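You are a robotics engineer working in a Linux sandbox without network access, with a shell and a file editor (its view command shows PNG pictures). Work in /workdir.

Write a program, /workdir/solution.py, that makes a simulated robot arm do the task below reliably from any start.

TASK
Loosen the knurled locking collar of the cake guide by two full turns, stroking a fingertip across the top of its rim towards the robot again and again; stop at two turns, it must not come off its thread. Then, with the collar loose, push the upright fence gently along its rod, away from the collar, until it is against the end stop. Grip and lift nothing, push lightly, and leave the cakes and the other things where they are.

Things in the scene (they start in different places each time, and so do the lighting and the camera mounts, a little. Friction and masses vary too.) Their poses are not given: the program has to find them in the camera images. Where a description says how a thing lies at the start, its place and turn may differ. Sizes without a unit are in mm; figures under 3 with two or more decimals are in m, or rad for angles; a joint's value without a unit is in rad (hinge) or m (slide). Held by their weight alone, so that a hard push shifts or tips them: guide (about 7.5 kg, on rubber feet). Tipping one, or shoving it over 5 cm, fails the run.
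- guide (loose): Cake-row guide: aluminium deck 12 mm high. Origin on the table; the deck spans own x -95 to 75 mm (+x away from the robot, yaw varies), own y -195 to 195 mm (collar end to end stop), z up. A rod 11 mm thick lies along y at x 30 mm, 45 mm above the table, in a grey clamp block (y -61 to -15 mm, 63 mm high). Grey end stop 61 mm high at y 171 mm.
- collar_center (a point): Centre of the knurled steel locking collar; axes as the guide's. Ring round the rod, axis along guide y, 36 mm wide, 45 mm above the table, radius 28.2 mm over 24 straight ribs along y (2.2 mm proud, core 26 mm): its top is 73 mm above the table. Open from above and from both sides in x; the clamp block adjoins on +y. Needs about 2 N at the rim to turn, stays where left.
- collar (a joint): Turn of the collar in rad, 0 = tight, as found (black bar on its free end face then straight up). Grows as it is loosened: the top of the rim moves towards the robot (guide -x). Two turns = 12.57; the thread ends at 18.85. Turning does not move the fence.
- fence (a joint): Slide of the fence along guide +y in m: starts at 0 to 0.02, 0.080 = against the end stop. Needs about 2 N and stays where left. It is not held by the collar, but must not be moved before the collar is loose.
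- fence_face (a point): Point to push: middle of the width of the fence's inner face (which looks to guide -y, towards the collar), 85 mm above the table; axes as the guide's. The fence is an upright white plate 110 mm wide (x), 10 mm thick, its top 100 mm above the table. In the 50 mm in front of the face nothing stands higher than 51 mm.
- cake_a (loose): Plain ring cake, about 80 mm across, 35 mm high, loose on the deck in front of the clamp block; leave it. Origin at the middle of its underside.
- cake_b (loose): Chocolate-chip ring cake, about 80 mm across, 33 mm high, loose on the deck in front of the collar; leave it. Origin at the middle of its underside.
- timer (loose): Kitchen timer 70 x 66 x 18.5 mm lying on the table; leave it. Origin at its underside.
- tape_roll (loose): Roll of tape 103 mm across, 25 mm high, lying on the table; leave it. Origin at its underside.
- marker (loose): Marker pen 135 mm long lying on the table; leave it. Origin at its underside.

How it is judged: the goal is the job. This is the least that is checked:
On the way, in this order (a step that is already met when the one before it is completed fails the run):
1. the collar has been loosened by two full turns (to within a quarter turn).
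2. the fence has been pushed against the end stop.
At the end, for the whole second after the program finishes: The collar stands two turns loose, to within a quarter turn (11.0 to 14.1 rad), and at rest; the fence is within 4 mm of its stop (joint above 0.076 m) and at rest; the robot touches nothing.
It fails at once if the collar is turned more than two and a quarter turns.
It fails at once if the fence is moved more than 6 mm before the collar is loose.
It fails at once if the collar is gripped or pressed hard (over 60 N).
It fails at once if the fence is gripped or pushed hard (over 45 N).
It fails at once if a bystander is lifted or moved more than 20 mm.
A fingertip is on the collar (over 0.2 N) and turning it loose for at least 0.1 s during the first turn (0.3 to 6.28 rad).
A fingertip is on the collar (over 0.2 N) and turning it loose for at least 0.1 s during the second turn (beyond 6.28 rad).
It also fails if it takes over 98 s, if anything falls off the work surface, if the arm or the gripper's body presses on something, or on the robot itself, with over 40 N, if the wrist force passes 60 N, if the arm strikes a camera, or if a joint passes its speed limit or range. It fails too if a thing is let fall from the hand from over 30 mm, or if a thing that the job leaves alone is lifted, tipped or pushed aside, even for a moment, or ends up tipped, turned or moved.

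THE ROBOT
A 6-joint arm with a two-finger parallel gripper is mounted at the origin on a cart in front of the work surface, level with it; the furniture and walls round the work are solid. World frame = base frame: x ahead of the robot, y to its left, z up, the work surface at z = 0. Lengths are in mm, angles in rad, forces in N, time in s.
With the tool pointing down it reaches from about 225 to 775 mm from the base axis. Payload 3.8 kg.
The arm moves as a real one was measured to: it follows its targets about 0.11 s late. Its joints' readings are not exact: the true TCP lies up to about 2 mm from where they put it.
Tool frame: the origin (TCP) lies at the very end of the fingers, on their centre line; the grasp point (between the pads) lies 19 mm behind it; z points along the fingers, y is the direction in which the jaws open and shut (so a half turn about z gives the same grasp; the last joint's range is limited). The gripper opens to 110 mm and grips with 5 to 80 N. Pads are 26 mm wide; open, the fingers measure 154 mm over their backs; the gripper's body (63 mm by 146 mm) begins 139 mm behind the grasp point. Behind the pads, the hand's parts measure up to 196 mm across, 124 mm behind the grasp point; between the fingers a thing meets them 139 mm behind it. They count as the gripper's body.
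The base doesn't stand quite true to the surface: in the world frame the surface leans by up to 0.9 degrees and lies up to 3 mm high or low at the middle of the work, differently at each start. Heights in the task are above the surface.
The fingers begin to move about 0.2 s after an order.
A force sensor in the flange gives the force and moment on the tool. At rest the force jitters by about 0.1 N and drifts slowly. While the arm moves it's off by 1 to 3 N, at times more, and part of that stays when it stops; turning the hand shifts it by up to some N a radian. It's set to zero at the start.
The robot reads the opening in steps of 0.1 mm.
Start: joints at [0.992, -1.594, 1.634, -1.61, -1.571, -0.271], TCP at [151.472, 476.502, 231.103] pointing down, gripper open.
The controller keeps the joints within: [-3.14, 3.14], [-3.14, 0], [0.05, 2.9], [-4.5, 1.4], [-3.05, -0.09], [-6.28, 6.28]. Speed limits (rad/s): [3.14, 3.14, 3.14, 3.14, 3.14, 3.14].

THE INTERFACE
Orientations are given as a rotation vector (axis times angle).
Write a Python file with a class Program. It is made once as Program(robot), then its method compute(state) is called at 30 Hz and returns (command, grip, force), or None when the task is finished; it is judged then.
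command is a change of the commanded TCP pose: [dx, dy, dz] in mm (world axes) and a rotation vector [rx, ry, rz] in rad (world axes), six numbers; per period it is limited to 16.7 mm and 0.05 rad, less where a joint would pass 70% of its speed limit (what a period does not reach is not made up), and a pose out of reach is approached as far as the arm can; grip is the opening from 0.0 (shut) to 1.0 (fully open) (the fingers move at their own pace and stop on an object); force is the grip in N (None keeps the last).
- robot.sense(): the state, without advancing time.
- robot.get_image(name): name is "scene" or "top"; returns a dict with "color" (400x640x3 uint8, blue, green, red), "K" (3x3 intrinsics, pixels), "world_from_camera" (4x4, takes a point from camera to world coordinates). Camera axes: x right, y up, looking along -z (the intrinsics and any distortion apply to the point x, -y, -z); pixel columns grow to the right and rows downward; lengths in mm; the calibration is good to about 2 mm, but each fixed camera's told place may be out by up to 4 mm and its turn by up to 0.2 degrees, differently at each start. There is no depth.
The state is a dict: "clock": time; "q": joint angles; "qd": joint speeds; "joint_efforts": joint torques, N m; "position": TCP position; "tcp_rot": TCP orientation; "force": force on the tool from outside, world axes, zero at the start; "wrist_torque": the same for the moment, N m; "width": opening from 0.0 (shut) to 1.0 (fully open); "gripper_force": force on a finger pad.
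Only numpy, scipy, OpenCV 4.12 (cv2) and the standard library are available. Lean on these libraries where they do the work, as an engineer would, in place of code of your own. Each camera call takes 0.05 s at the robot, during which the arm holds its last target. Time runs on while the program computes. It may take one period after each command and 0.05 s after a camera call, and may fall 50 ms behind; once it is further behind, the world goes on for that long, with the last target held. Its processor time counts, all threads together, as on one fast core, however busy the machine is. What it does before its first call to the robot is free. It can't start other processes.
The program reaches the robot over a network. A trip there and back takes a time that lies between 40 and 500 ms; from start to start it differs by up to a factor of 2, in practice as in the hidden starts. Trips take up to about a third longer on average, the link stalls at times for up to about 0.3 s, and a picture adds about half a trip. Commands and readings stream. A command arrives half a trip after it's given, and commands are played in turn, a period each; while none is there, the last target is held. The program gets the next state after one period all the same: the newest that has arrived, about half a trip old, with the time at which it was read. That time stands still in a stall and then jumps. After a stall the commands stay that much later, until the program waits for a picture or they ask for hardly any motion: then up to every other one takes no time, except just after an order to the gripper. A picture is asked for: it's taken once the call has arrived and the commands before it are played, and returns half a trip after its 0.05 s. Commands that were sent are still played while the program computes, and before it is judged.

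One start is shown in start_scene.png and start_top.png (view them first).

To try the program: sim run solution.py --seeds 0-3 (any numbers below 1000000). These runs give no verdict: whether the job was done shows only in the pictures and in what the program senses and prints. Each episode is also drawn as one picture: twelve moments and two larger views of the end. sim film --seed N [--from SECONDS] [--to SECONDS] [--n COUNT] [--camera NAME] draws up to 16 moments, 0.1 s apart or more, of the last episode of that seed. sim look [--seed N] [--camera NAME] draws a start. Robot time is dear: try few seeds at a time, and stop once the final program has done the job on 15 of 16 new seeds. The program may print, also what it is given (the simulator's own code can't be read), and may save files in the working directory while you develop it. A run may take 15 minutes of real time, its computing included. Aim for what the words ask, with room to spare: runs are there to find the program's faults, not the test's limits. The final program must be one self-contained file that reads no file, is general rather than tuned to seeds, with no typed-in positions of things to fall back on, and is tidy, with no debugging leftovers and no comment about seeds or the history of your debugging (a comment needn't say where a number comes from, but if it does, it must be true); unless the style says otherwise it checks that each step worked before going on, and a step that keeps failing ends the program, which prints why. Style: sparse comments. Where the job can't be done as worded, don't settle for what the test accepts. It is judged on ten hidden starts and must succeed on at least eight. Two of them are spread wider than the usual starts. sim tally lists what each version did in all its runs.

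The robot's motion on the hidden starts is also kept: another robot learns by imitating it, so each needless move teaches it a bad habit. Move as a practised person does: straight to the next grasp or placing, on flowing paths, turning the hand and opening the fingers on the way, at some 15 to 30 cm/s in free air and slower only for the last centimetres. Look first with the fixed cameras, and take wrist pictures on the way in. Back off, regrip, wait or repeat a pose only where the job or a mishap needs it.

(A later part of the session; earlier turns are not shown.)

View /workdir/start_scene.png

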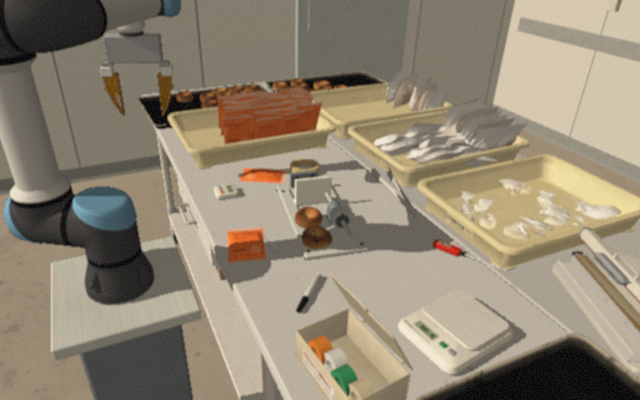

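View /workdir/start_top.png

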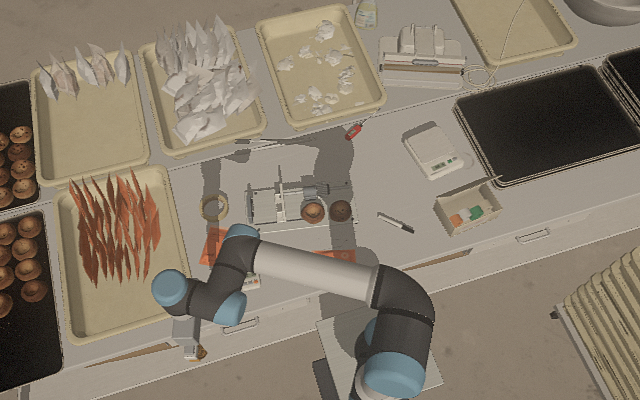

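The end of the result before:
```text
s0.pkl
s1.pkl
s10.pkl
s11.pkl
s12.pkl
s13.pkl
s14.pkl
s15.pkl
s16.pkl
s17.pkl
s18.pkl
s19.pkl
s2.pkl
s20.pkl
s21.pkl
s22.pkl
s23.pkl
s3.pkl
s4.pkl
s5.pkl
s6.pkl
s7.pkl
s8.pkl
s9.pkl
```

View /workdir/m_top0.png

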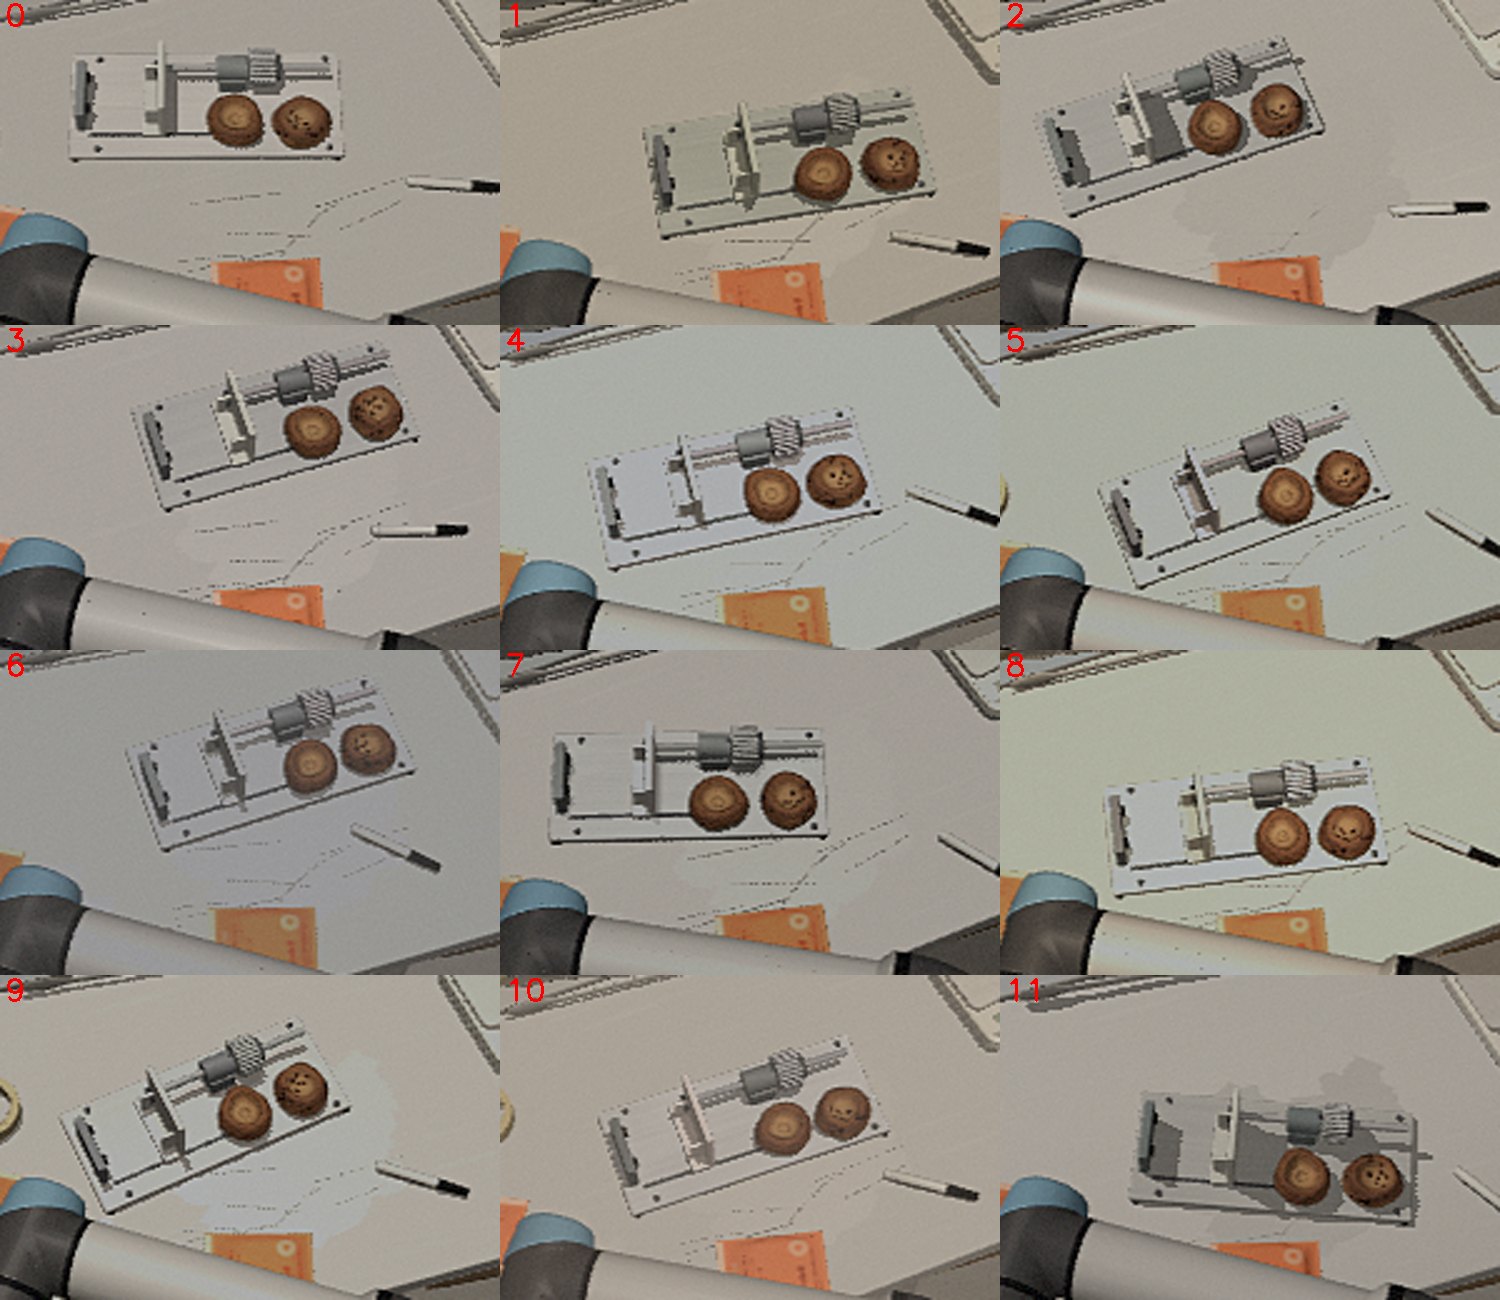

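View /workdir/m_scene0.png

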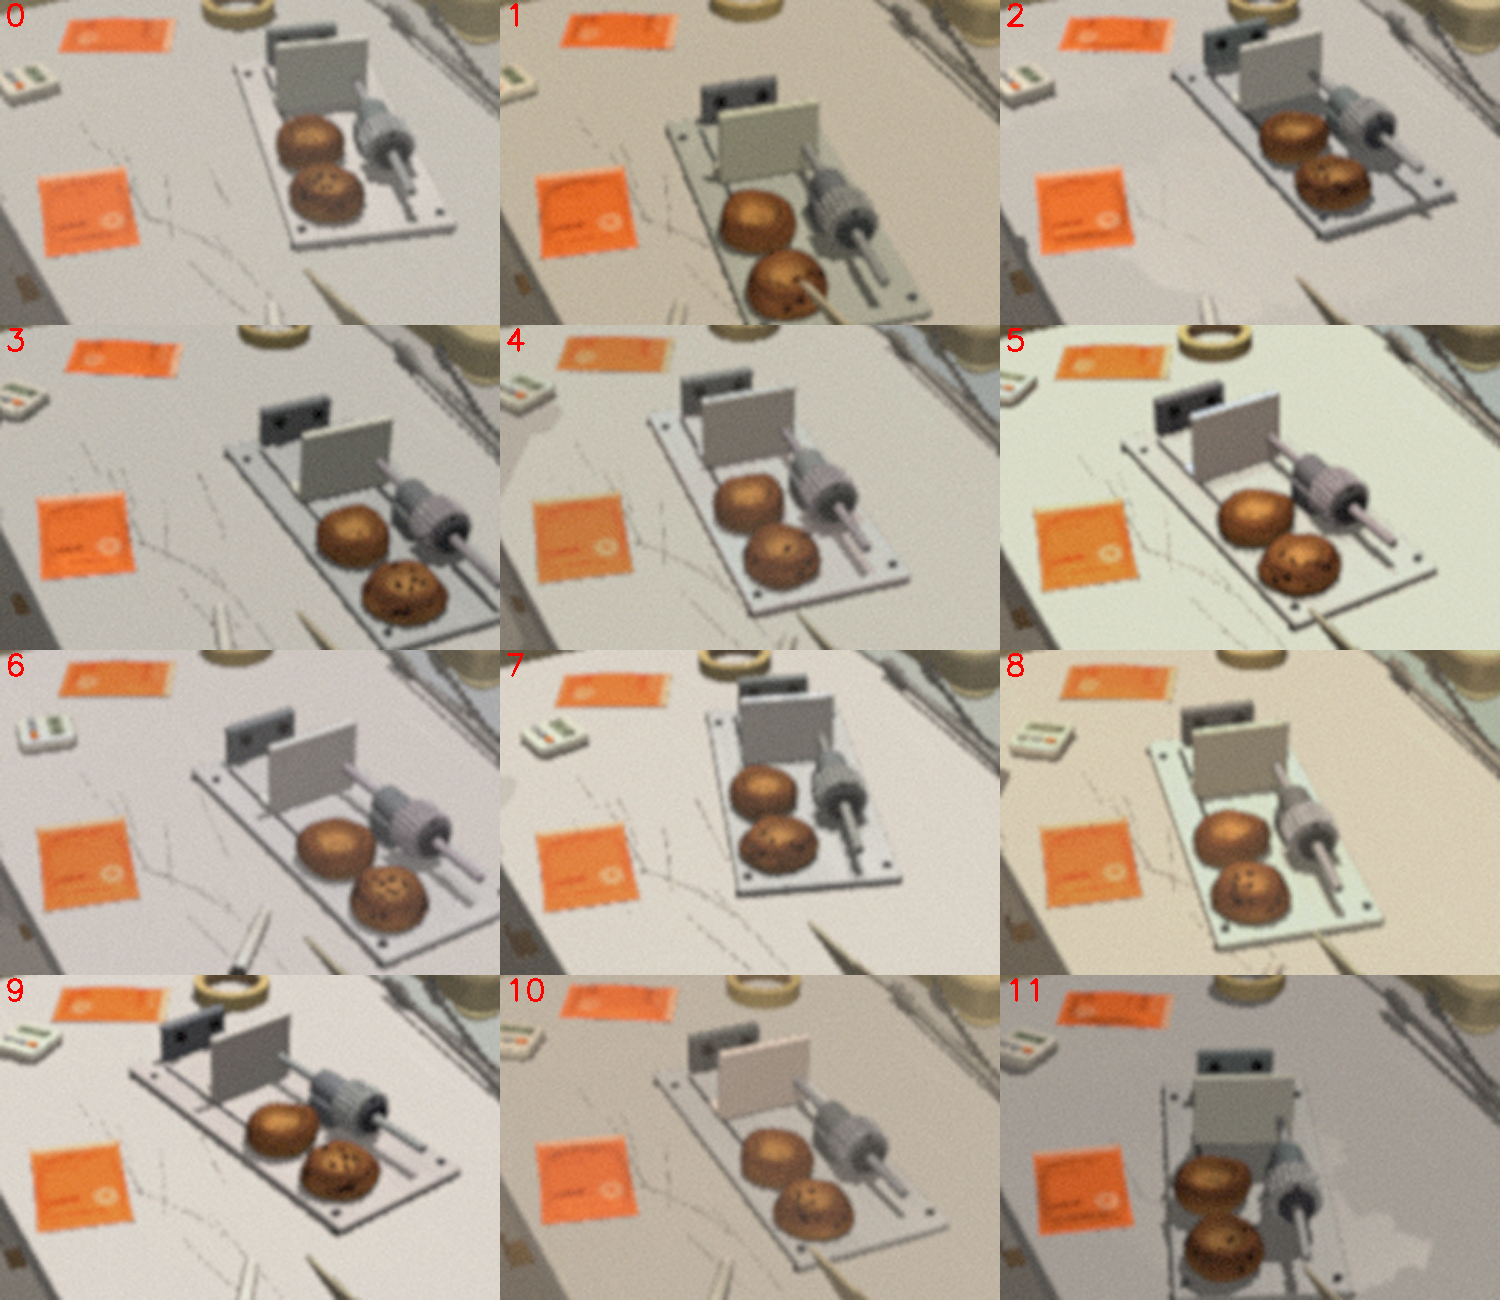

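```bash
cd /workdir; cat > u.py <<'E'
import cv2,numpy as np,pickle
def proj(c,P):
    T=np.linalg.inv(c['world_from_camera']);p=(P@T[:3,:3].T+T[:3,3])*[1,-1,-1];p=p@c['K'].T;return p[...,:2]/p[...,2:]
def load(s): return pickle.load(open(f'data/s{s}.pkl','rb'))
def samp(c,P,img=None):
    uv=proj(c,P).astype(np.float32); return cv2.remap(c['color'] if img is None else img,uv[...,0],uv[...,1],cv2.INTER_CUBIC)
E
python3 -c "
from u import *
X,Y=np.meshgrid(np.arange(700,350,-.5),np.arange(300,-300,-.5),indexing='ij');P=np.dstack([X,Y,X*0+13])
d=load(0)
cv2.imwrite('z.png',np.vstack([samp(d[n],P) for n in('top','scene')]))
"
```

View /workdir/z.png

View /workdir/m_scene1.png

View /workdir/m_top1.png

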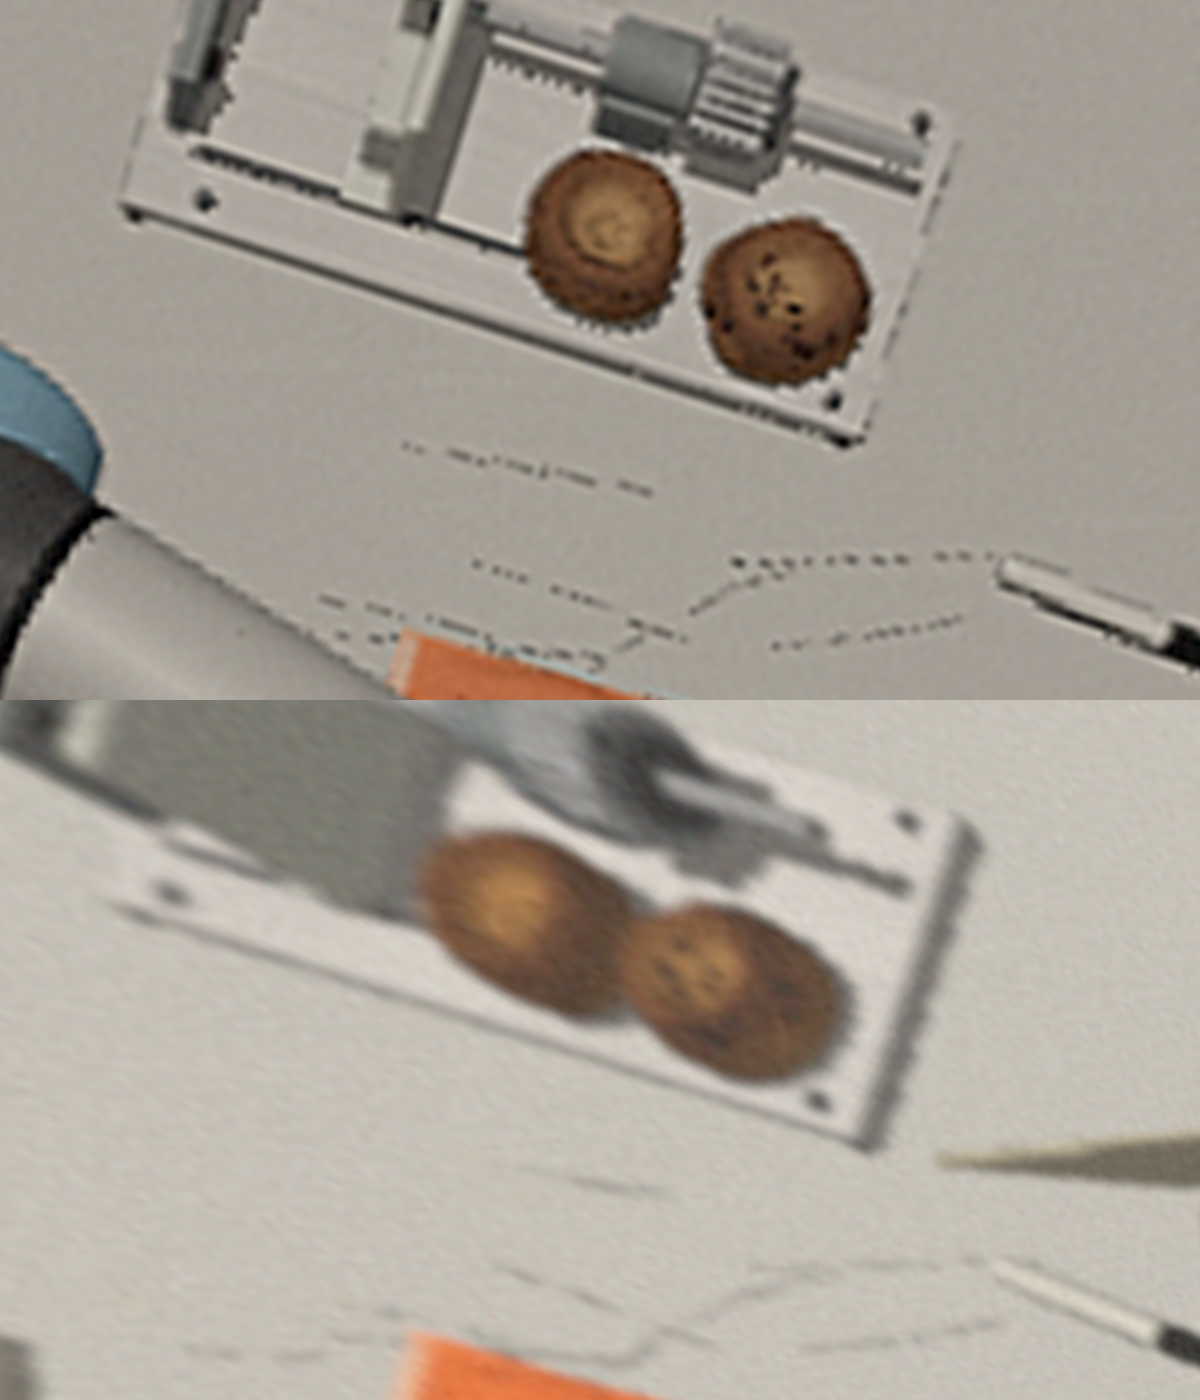

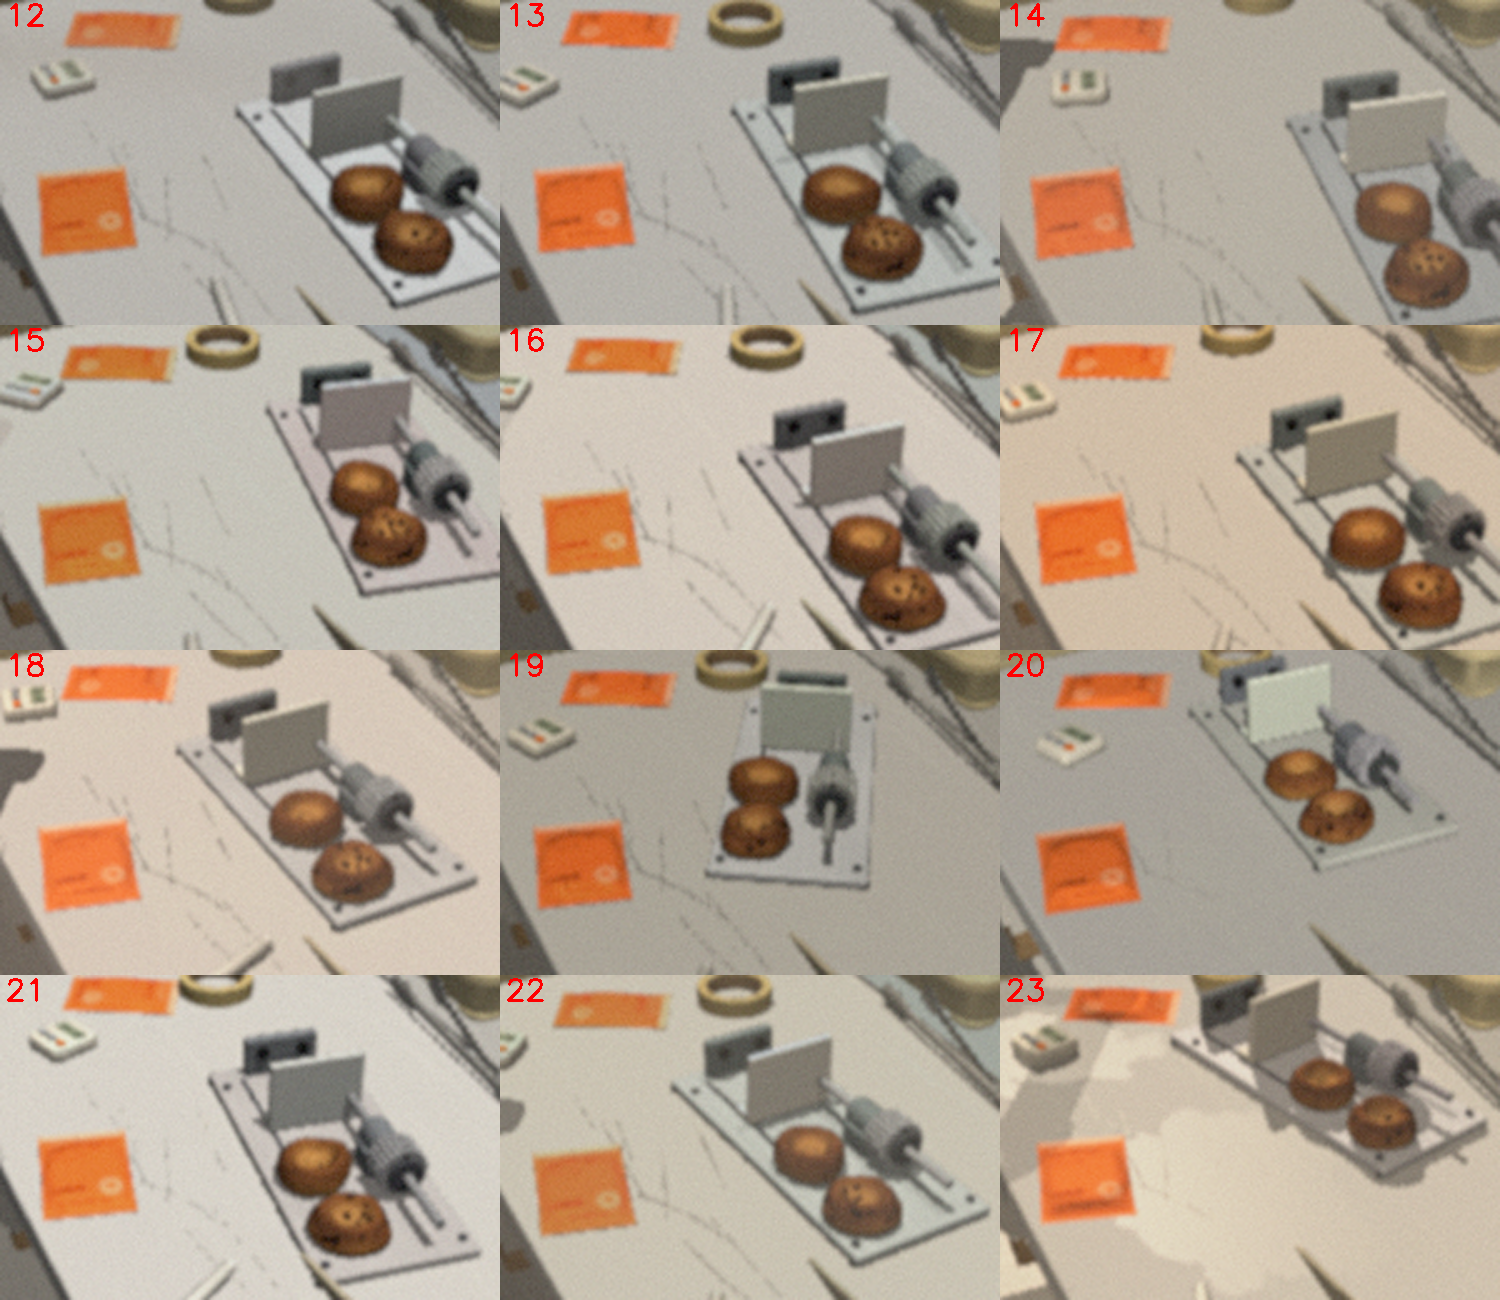

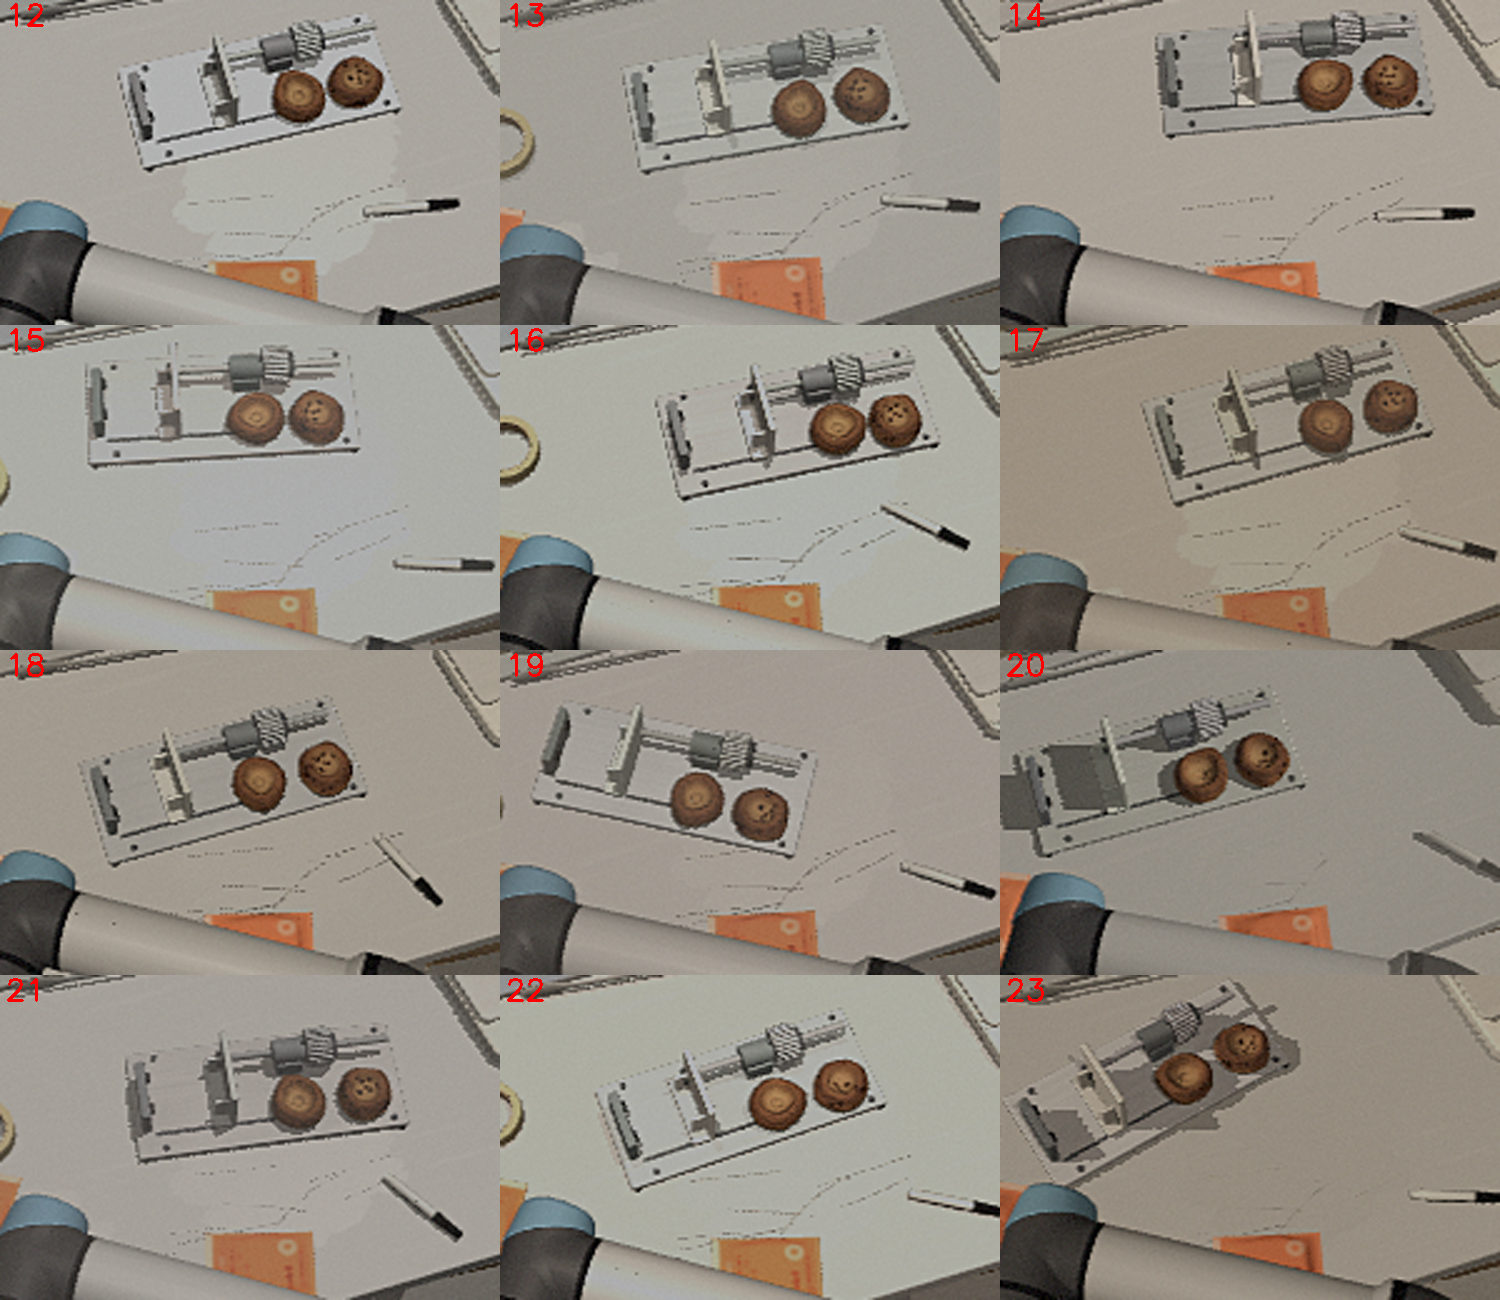

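```bash
cd /workdir; cat > v.py <<'E'
from u import *
from scipy import ndimage as ndi, optimize
SCREWS=np.array([[-83,-180,13],[63,-180,13],[-83,150,13],[63,150,13.]])
def rz(a): c,s=np.cos(a),np.sin(a); return np.array([[c,-s,0],[s,c,0],[0,0,1]])
def place(p,P): return P@rz(p[3]).T+p[:3]
def spots(c,sig=1.1):
    g=np.log(c['color'].astype(np.float32).mean(2)+10)
    a,b,d=[ndi.gaussian_filter(g,sig,order=o) for o in((2,0),(1,1),(0,2))]
    return np.maximum((a+d)/2-np.hypot((a-d)/2,b),0)*sig**2
def cake(c):
    b,g,r=cv2.split(c['color'].astype(np.float32))
    return ((r>1.2*g)&(r>1.6*b)&(r<210)).astype(np.float32)
def search(top):
    st=2.
    X,Y=np.meshgrid(np.arange(200,950,st),np.arange(-450,450,st),indexing='ij')
    S=samp(top,np.dstack([X,Y,X*0+13]),spots(top)); S=np.sqrt(cv2.dilate(np.clip(S,0,.06),np.ones((3,3)))/.06)
    C=cv2.blur(samp(top,np.dstack([X,Y,X*0+35]),cake(top)),(15,15))
    best=[]
    for a in np.radians(np.arange(-60,60.1,.75)):
        sh=lambda M,p: np.roll(M,-np.round((rz(a)@p)[:2]/st).astype(int),(0,1))
        sc=sum(sh(S,p) for p in SCREWS)+sh(C,[-40,-40,0])+sh(C,[-40,-135,0])-sh(C,[30,-60,0])-sh(C,[-40,100,0])
        i=np.unravel_index(sc.argmax(),sc.shape); best.append((sc[i],X[i],Y[i],a))
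    best=np.array(best); b=best[best[:,0].argmax()]
    return np.array([b[1],b[2],0,b[3]]),b[0],best[abs(best[:,3]-b[3])>.1,0].max()
def peak(S,uv,r=3):
    u,v=np.round(uv).astype(int); w=S[v-r:v+r+1,u-r:u+r+1]; j,i=np.unravel_index(w.argmax(),w.shape); u+=i-r;v+=j-r
    w=S[v-1:v+2,u-1:u+2].astype(float); cy,cx=ndi.center_of_mass(w**2+1e-12)
    return np.array([u+cx-1,v+cy-1]),w.max()
def fit(c,p0,idx,r=3):
    S=spots(c); m=[peak(S,uv,r) for uv in proj(c,place(p0,SCREWS[idx]))]
    uv=np.array([a for a,b in m]); 
    f=lambda q:(proj(c,place(np.array([q[0],q[1],0,q[2]]),SCREWS[idx]))-uv).ravel()
    o=optimize.least_squares(f,p0[[0,1,3]],loss='soft_l1',f_scale=.5)
    return np.array([o.x[0],o.x[1],0,o.x[2]]),o.fun,[b for a,b in m],uv
if __name__=='__main__':
    np.set_printoptions(precision=2,suppress=True,linewidth=200); R={}
    for s in range(24):
        d=load(s); p,sc,s2=search(d['top']); pt,rt,wt,_=fit(d['top'],p,[0,1,2,3]); ps,rs,ws,_=fit(d['scene'],pt,[0,1,2],4)
        print(s,pt[:2],'%.1f'%np.degrees(pt[3]),'%.2f %.2f'%(sc,s2),abs(rt).max().round(2),np.array(wt)*100,'|',(ps-pt)*[1,1,1,57],abs(rs).max().round(2),np.array(ws)*100); R[s]=(pt,ps)
    pickle.dump(R,open('poses.pkl','wb'))
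E
time python3 v.py
```

```text
0 [632.72  29.6 ] -17.7 6.00 4.59 0.25 [25.89 24.64 31.33 32.36] | [0.37 8.04 0.   0.14] 1.37 [13.08 11.05  9.78]
1 [510.65 -53.54] -10.9 6.00 4.97 0.27 [12.22 18.52 21.12 18.88] | [ 6.55 -4.09  0.    0.01] 0.29 [ 8.26 12.04  9.59]
2 [620.78  76.95] 0.1 6.00 4.89 0.27 [18.98 25.83 28.6  27.17] | [-5.22  4.95  0.    0.3 ] 0.76 [ 9.23 13.64  9.26]
3 [613.32 -68.47] -1.3 6.00 5.08 0.18 [24.23 22.73 28.55 26.58] | [-2.44 -0.24  0.   -0.06] 0.66 [11.46 15.54 12.24]
4 [534.97  21.47] -7.3 5.99 4.91 0.26 [30.35 23.72 30.78 29.42] | [5.   7.08 0.   0.24] 0.28 [12.52 13.88 11.11]
5 [523.29  10.28] 2.0 6.00 4.92 3.17 [41.8  26.04 30.18 31.12] | [ 4.54 -1.28  0.    0.54] 0.77 [13.21 15.55 10.53]
6 [595.86 -49.46] 3.1 5.60 4.56 0.19 [20.76 19.05 21.54 20.83] | [-0.53  6.75  0.   -0.14] 0.7 [15.3  12.58 12.43]
7 [601.25  60.95] -21.5 6.00 4.84 0.46 [31.84 32.71 31.02 30.3 ] | [-6.38 -2.25  0.    0.12] 1.2 [11.89 12.48  9.84]
8 [512.89  13.91] -13.1 6.01 4.63 0.2 [29.58 33.3  30.19 34.09] | [5.74 2.52 0.   0.  ] 0.08 [12.32 14.8  11.66]
9 [580.41  52.28] 10.0 6.00 4.53 0.12 [36.12 27.01 33.83 31.35] | [-3.5   6.95  0.   -0.14] 0.4 [14.06 15.06  9.78]
10 [550.83   3.78] -2.0 6.00 4.58 0.32 [19.92 21.61 24.23 20.66] | [5.38 4.36 0.   0.08] 1.24 [11.38 10.51  6.98]
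11 [487.26 -23.72] -21.6 6.00 4.80 0.45 [23.75 20.91 27.24 23.41] | [ 2.5  -3.2   0.   -0.09] 0.63 [13.3  17.48 12.02]
12 [637.3 -44.9] -1.9 5.99 5.21 0.23 [28.69 25.24 32.19 29.03] | [1.29 1.51 0.   0.35] 0.44 [16.94 15.24  9.59]
13 [618.26 -50.93] -7.7 5.87 4.52 0.12 [20.92 23.59 20.48 26.18] | [-3.06  2.01  0.   -0.  ] 0.3 [18.17 14.07 11.32]
14 [ 645.67 -108.77] -12.7 6.00 5.00 0.18 [28.24 29.09 29.72 26.08] | [ 2.16  2.74  0.   -0.04] 0.34 [12.09 12.69  8.98]
15 [663.82  -0.34] -13.6 5.80 4.28 0.3 [22.4  17.47 22.69 21.63] | [ 3.83 -9.55  0.   -0.22] 1.04 [12.82 13.56  9.98]
16 [ 608.85 -100.05] -4.2 6.01 5.06 0.31 [30.59 30.19 32.22 34.26] | [ 5.87 12.18  0.   -0.22] 0.26 [13.7  16.8   9.52]
17 [613.32 -87.5 ] -3.3 5.99 5.10 0.33 [26.58 20.67 24.97 25.69] | [4.06 0.54 0.   0.23] 0.9 [11.95 17.56 11.52]
18 [591.65  22.24] 0.1 6.00 4.81 0.19 [22.37 25.45 26.94 21.6 ] | [ 4.64 -4.85  0.    0.12] 0.49 [ 5.45 12.55  9.3 ]
19 [619.51  79.57] -32.5 5.97 4.49 0.2 [23.11 31.72 27.41 21.12] | [-8.99 -8.68  0.    0.25] 0.46 [10.51 12.79  5.93]
20 [640.01  94.09] -4.6 6.00 4.88 0.29 [26.48 25.88 25.27 10.96] | [ 3.15  8.12  0.   -0.05] 0.58 [11.39 11.18  8.05]
21 [589.57 -41.78] -8.2 5.89 4.65 0.22 [25.82 19.31 20.98 18.17] | [-0.1   9.1   0.   -0.04] 0.58 [13.61 13.18 11.89]
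22 [591.32  -2.57] 3.1 6.00 5.00 4.08 [25.55 24.82 25.67 26.96] | [-1.77 -0.26  0.    0.11] 0.27 [ 7.73 13.08  8.93]
23 [659.68 114.26] 13.9 6.00 4.94 0.27 [29.06 27.77 32.28 32.7 ] | [ 0.79 13.43  0.    0.4 ] 0.49 [ 6.52 13.55  8.38]

real	0m9.536s
user	0m9.543s
sys	0m0.580s
```

```bash
cd /workdir; cat > avg.py <<'E'
from v import *
R=pickle.load(open('poses.pkl','rb'));D={s:load(s) for s in R}
def avg(n,P): return np.mean([samp(D[s][n],place(R[s][n=='scene'],P)) for s in R if s not in(5,22)],0).astype(np.uint8)
def grid(im,a,b,k):
    im=im.copy()
    for i,x in enumerate(a):
        if abs(x/20-round(x/20))<1e-6: im[i,::6]=(0,255,255); cv2.putText(im,'%d'%round(x),(0,i),0,.4,(0,0,255))
    for i,x in enumerate(b):
        if abs(x/20-round(x/20))<1e-6: im[::6,i]=(0,255,255); cv2.putText(im,'%d'%round(x),(i,10),0,.4,(0,0,255))
    return im
a=np.arange(90,-110,-1/3);b=np.arange(220,-220,-1/3);X,Y=np.meshgrid(a,b,indexing='ij')
cv2.imwrite('z.png',np.vstack([grid(avg('top',np.dstack([X,Y,X*0+z])),a,b,3) for z in(12,68)]))
a=np.arange(90,0,-.2);b=np.arange(-15,75,.2);Z,X=np.meshgrid(a,b,indexing='ij')
r1=np.hstack([grid(avg('scene',np.dstack([X,X*0+y,Z])),a,b,3) for y in(-96,-100,-104)])
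r2=np.hstack([samp(D[s]['scene'],place(R[s][1],np.dstack([X,X*0-100,Z]))) for s in (0,4,23)])
r3=np.hstack([samp(D[s]['scene'],place(R[s][1],np.dstack([X,X*0-100,Z]))) for s in (7,11,20)])
cv2.imwrite('z2.png',cv2.convertScaleAbs(np.vstack([r1,r2,r3]),alpha=1.5))
E
python3 avg.py
```

View /workdir/z.png

View /workdir/z2.png

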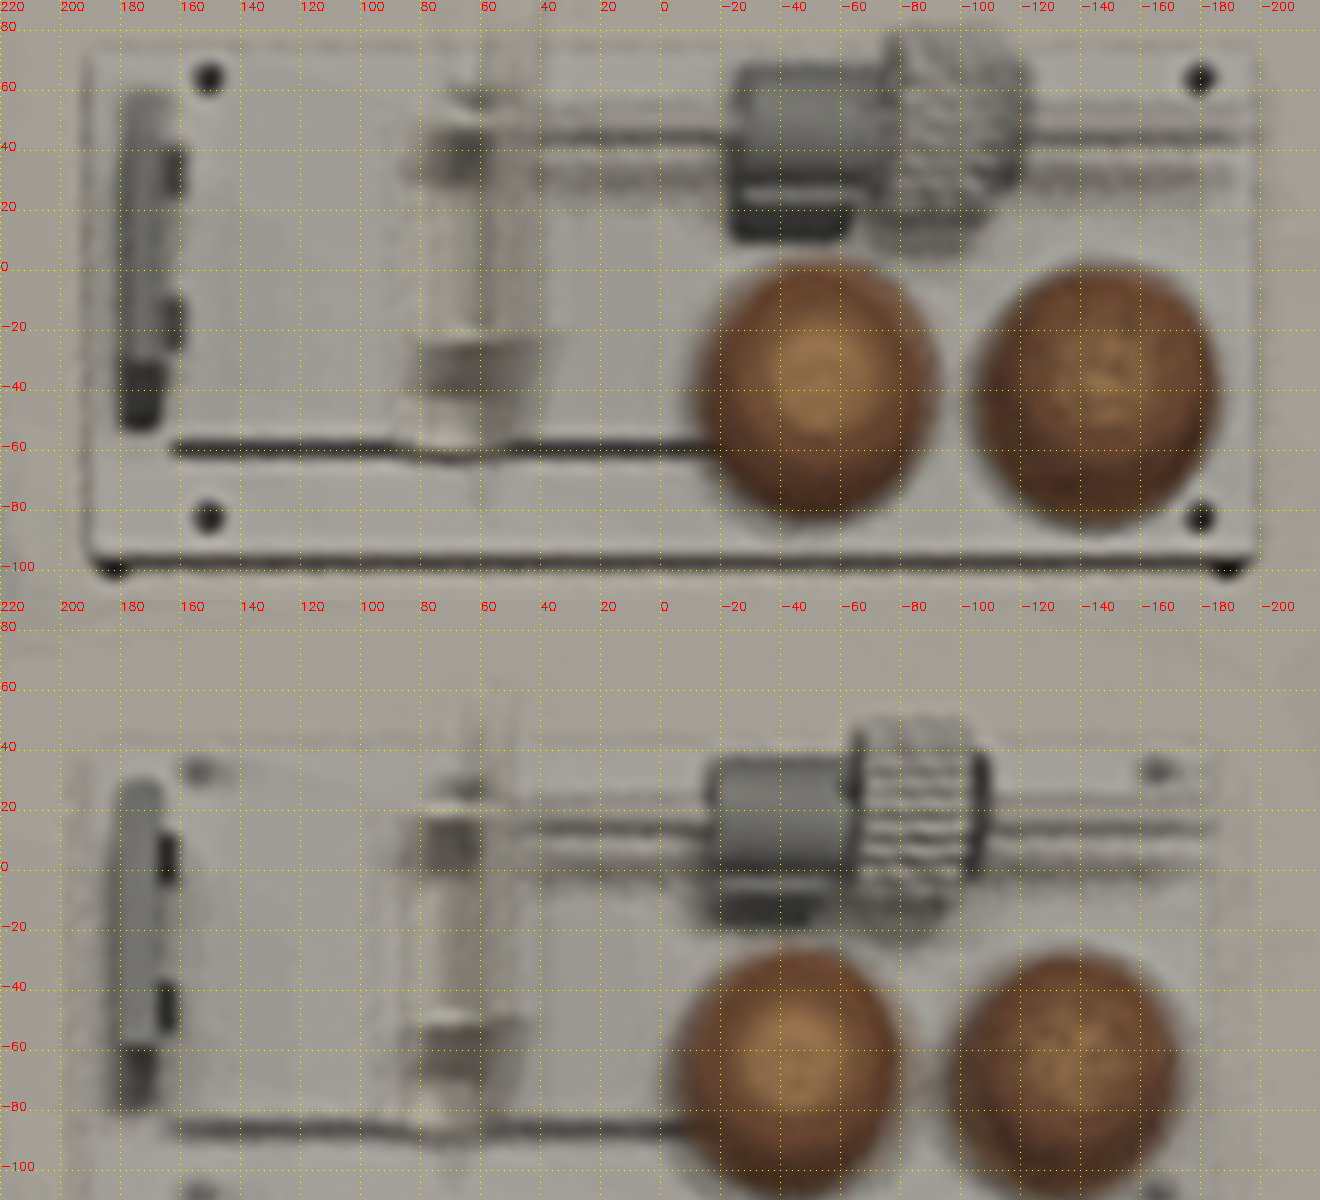

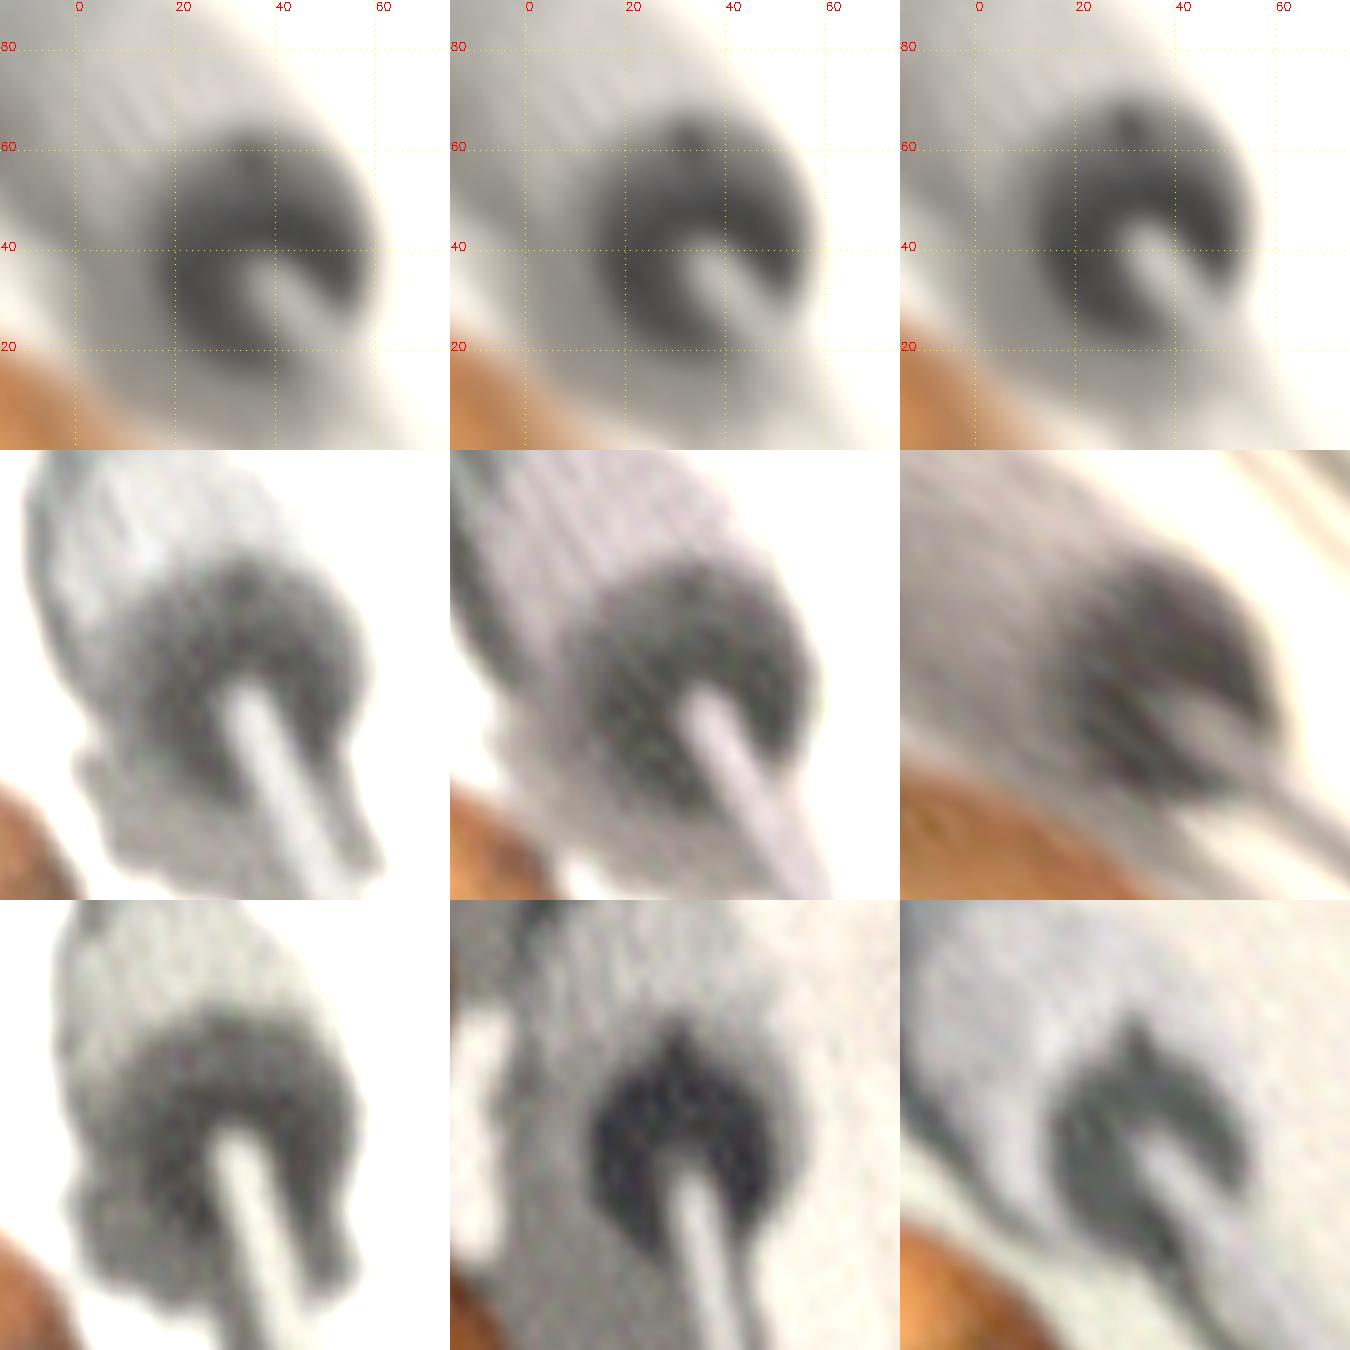

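```bash
cd /workdir; cat > base.py <<'E'
import cv2
import numpy as np
from scipy import interpolate, ndimage, optimize
from scipy.spatial.transform import Rotation

DT = 1 / 30
SCREWS = np.array([[-83, -178.5, 13], [63, -178.5, 13], [-83, 151.5, 13], [63, 151.5, 13]])
COLLAR = np.array([30.0, -80.0, 45.0])
RIM = 28.2

class Failure(Exception):
    pass

def project(cam, points):
    T = np.linalg.inv(cam["world_from_camera"])
    p = ((points @ T[:3, :3].T + T[:3, 3]) * [1, -1, -1]) @ cam["K"].T
    return p[..., :2] / p[..., 2:]

def sample(image, uv):
    uv = uv.astype(np.float32)
    return cv2.remap(image, uv[..., 0], uv[..., 1], cv2.INTER_LINEAR)

def log_grey(cam):
    return np.log(cam["color"].astype(np.float32).mean(2) + 10)

def dark_spots(cam):
    grey = log_grey(cam)
    a, b, d = (ndimage.gaussian_filter(grey, 1.1, order=o) for o in ((2, 0), (1, 1), (0, 2)))
    return np.maximum((a + d) / 2 - np.hypot((a - d) / 2, b), 0)

def yawed(angle):
    return Rotation.from_euler("z", angle)

def search_guide(top, spots):
    step = 2.5
    X, Y = np.meshgrid(np.arange(150, 1000, step), np.arange(-550, 550, step), indexing="ij")
    def plan_view(image, z):
        return sample(image, project(top, np.dstack([X, Y, np.full_like(X, z)])))
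    b, g, r = cv2.split(top["color"].astype(np.float32))
    brown = cv2.blur(plan_view(np.float32((r > 1.2 * g) & (r > 1.6 * b) & (r < 210)), 35), (13, 13))
    screw = np.sqrt(cv2.dilate(np.clip(plan_view(spots, 13) / 0.15, 0, 1), np.ones((3, 3))))
    clues = [(screw, p) for p in SCREWS]
    clues += [(brown, [-48, -42, 0]), (brown, [-48, -135, 0]), (-brown, [30, -60, 0]), (-brown, [-48, 100, 0])]
    best = (-np.inf,)
    for yaw in np.radians(np.arange(-60, 60.5, 1.0)):
        cells = np.rint(yawed(yaw).apply([p for _, p in clues])[:, :2] / step).astype(int)
        score = sum(np.roll(m, -c, (0, 1)) for (m, _), c in zip(clues, cells))
        i = np.unravel_index(score.argmax(), score.shape)
        best = max(best, (score[i], X[i], Y[i], yaw))
    return best

def snap_to_spots(spots, expected, reach):
    """Shift the expected pattern as a whole onto the spots, then centre each one."""
    shifts = np.mgrid[-reach:reach + 0.1:0.5, -reach:reach + 0.1:0.5].reshape(2, -1).T
    score = np.sqrt(sample(spots, shifts[:, None] + expected)).sum(1)
    found, strength = [], []
    for u, v in np.rint(expected + shifts[score.argmax()]).astype(int):
        dv, du = np.unravel_index(spots[v - 1:v + 2, u - 1:u + 2].argmax(), (3, 3))
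        u, v = u + du - 2, v + dv - 2
        patch = spots[v:v + 3, u:u + 3]
        found.append(np.add((u, v), ndimage.center_of_mass(patch ** 2 + 1e-9)[::-1]))
        strength.append(patch.max())
    return np.array(found), np.array(strength) > 0.025

class Guide:
    def __init__(self, top, scene):
        spots = dark_spots(top)
        self.score, x, y, yaw = search_guide(top, spots)
        self.set_pose([x, y, 0, 0, 0, yaw])
        top_uv, top_ok = snap_to_spots(spots, project(top, self.world(SCREWS)), 1)
        scene_uv, scene_ok = snap_to_spots(dark_spots(scene), project(scene, self.world(SCREWS[:3])), 6)
        def residuals(p):
            self.set_pose(p)
            screws = self.world(SCREWS)
            return np.r_[(project(top, screws) + p[6:8] - top_uv)[top_ok].ravel() / 0.3,
                         (project(scene, screws[:3]) + p[8:] - scene_uv)[scene_ok].ravel() / 0.3,
                         p[2] / 2.2, p[3:5] / 0.007, p[6:] / 1.25]
        fit = optimize.least_squares(residuals, [x, y, 0, 0, 0, yaw, 0, 0, 0, 0], loss="huber", f_scale=2.5, x_scale="jac")
        self.set_pose(fit.x)
        self.fit=fit; self.ok=(top_ok,scene_ok)
        self.scene, self.scene_shift = scene, fit.x[8:]
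    def set_pose(self, p):
        self.origin, self.yaw = np.array(p[:3], float), p[5]
        self.axes = Rotation.from_euler("zxy", [p[5], p[3], p[4]]).as_matrix()
    def world(self, points):
        return points @ self.axes.T + self.origin
    def local(self, points):
        return (points - self.origin) @ self.axes
    def pixels(self, points):
        return project(self.scene, self.world(points)) + self.scene_shift
E
cat > t1.py <<'E'
from base import *; from u import load; import time
np.set_printoptions(precision=2,suppress=True,linewidth=200)
for s in range(24):
    d=load(s);t=time.process_time();g=Guide(d['top'],d['scene']);print(s,'%.2fs %.2f'%(time.process_time()-t,g.score),g.fit.x*[1,1,1,57,57,57,1,1,1,1],abs(g.fit.fun[:-7]).max().round(1),sum(map(sum,g.ok)))
E
python3 t1.py
cat base.py - > exp1.py <<'E'
import pickle
class Program:
    def __init__(s, robot):
        s.r=robot; s.gen=s.run(); s.log=[]; s.pics=[]; s.tag=''
    def compute(s, st):
        s.st=st
        c=next(s.gen,None)
        if c is None:
            pickle.dump((s.log,s.pics,s.g),open('exp.pkl','wb')) if 0 else pickle.dump((s.log,s.pics),open('exp.pkl','wb')); return None
        s.log.append((s.tag,st['clock'],s.g.local(s.pos),s.g.local(st['position']),st['force']@s.g.axes,st['wrist_torque']@s.g.axes))
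        return c,0.0,20
    def to(s,p,rot=None):
        w=s.g.world(np.array(p,float)); d=w-s.pos; s.pos=w; rv=np.zeros(3)
        if rot is not None: rv=(rot*s.rot.inv()).as_rotvec(); s.rot=rot
        return np.r_[d,rv]
    def line(s,p,T,rv=None):
        a=s.g.local(s.pos); r0=s.rot; n=int(T*30)
        for i in range(1,n+1):
            u=.5-.5*np.cos(np.pi*i/n); yield s.to(a+(np.array(p)-a)*u,None if rv is None else Rotation.from_rotvec(rv*u)*r0)
    def hold(s,T):
        for i in range(int(T*30)): yield np.zeros(6)
    def pic(s): s.pics.append((s.r.get_image('scene'),s.r.sense()))
    def run(s):
        s.g=g=Guide(s.r.get_image('top'),s.r.get_image('scene'))
        s.pos=s.st['position'].copy(); s.rot=Rotation.from_rotvec(s.st['tcp_rot'])
        goal=Rotation.from_matrix(g.axes@np.diag([-1,1,-1.]))
        yield from s.line([30,-80,180],3,(goal*s.rot.inv()).as_rotvec())
        yield from s.line([30,-80,83],1); yield from s.hold(.6); s.pic()
        f0=s.st['force'].copy(); z=83; s.tag='probe'
        while (s.st['force']-f0)[2]<3 and z>62:
            z-=.1; yield s.to([30,-80,z])
        s.tag='settle'; yield from s.hold(1); s.pic()
        s.tag='up'; zc=g.local(s.st['position'])[2]
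        yield from s.line([30,-80,z+4],1.5)
        for k,dz in enumerate((0.3,0,-.5,-.5)):
            s.tag='ret'
            yield from s.line([58,-80,z+5],.6); yield from s.line([58,-80,z+dz],.4); yield from s.hold(.3)
            s.tag='stroke%d'%k; yield from s.line([2,-80,z+dz],2); s.tag='ret'; yield from s.line([2,-80,z+5],.4); s.pic()
E
sim run exp1.py --seeds 11
```

```text
0 0.26s 6.00 [629.72  30.19   1.17   0.4   -0.05 -17.53   0.3   -0.59  -0.09  -1.48] 0.7 7
1 0.24s 5.70 [515.48 -58.07  -0.31   0.23   0.19 -10.7   -0.26   1.47   0.62  -0.11] 0.6 7
2 0.24s 6.00 [617.15  77.3    0.79   0.36   0.16   0.33   0.17  -0.86  -0.98  -0.43] 0.6 7
3 0.25s 5.97 [612.06 -67.96  -0.68  -0.09  -0.4   -1.32   0.4   -0.55   0.11   0.33] 1.1 7
4 0.25s 5.99 [538.39  22.41   0.7   -0.08   0.25  -7.22   0.99   0.75  -0.27  -0.79] 0.9 7
5 0.26s 6.00 [528.49  10.1   -1.43   0.39  -0.04   2.4    0.33   0.68   0.59  -0.18] 1.0 7
6 0.25s 5.40 [593.28 -47.94   1.     0.18   0.2    3.04   0.56  -0.69  -0.15  -0.9 ] 0.7 7
7 0.25s 6.00 [594.98  58.04   0.84   0.42  -0.24 -21.22  -0.95  -1.07  -0.07   0.07] 0.9 7
8 0.26s 6.00 [515.84  13.45   0.54  -0.12   0.02 -13.01   0.58   0.74   0.56  -0.34] 0.8 7
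9 0.27s 6.00 [577.21  53.74   0.5    0.08   0.27   9.92   0.51  -0.93  -0.82  -0.65] 0.5 7
10 0.28s 5.81 [552.87   1.93   0.99   0.4    0.28  -1.89   0.13   0.64   0.17  -1.38] 0.6 7
11 0.27s 6.00 [490.89 -24.56  -1.86  -0.16   0.11 -21.61   0.53   0.75   0.04   0.66] 1.0 7
12 0.25s 5.98 [638.12 -46.58   0.79  -0.33  -0.34  -1.81   0.01   0.28  -0.04  -0.05] 0.7 7
13 0.28s 5.90 [615.94 -51.11   0.01   0.16   0.19  -7.59   0.15  -0.57  -0.48  -0.1 ] 0.4 7
14 0.25s 6.00 [ 643.98 -110.68    1.44   -0.13   -0.21  -12.72   -0.26   -0.1     0.42   -0.68] 0.6 7
15 0.28s 5.65 [666.09  -7.31  -1.07   0.65  -0.08 -13.34  -1.21   0.84   1.01  -0.2 ] 0.9 7
16 0.26s 6.00 [608.83 -96.32   2.08  -0.25   0.06  -4.26   1.3   -0.08   0.16  -1.36] 0.9 6
17 0.27s 5.96 [616.52 -89.37  -0.03   0.48   0.04  -3.04   0.23   0.77   0.04  -0.68] 0.6 7
18 0.24s 6.00 [594.83  16.86  -0.16   0.28  -0.3    0.28  -0.76   0.96   0.64  -0.18] 0.8 7
19 0.27s 5.91 [613.85  74.35  -0.45   0.36  -0.35 -32.11  -1.44  -0.86  -0.49   0.74] 0.8 7
20 0.26s 5.76 [639.79  95.94   0.85  -0.45  -0.33  -4.76   0.85  -0.23   0.17  -0.74] 0.9 7
21 0.27s 5.89 [586.53 -40.92   1.96  -0.1    0.25  -8.21   0.34  -0.57  -0.36  -1.1 ] 0.8 7
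22 0.26s 5.96 [591.29  -1.92  -0.66  -0.02   0.17   3.31   0.38  -0.52  -0.13   0.53] 0.6 7
23 0.27s 6.00 [657.85 116.93   1.72  -0.36  -0.14  13.73   0.91  -0.58  -0.51  -1.17] 0.4 7
seed 11: ran (28.89 s, 0.08 s of it while the program computed)
  peaks (forces smoothed over 0.04 s; joint_speed as a share of its limit): {'wrist_N': 6.16, 'joint_speed': 0.31}
seed 11 drawn, picture: /workdir/pics/film_29_11.png
1 run
```

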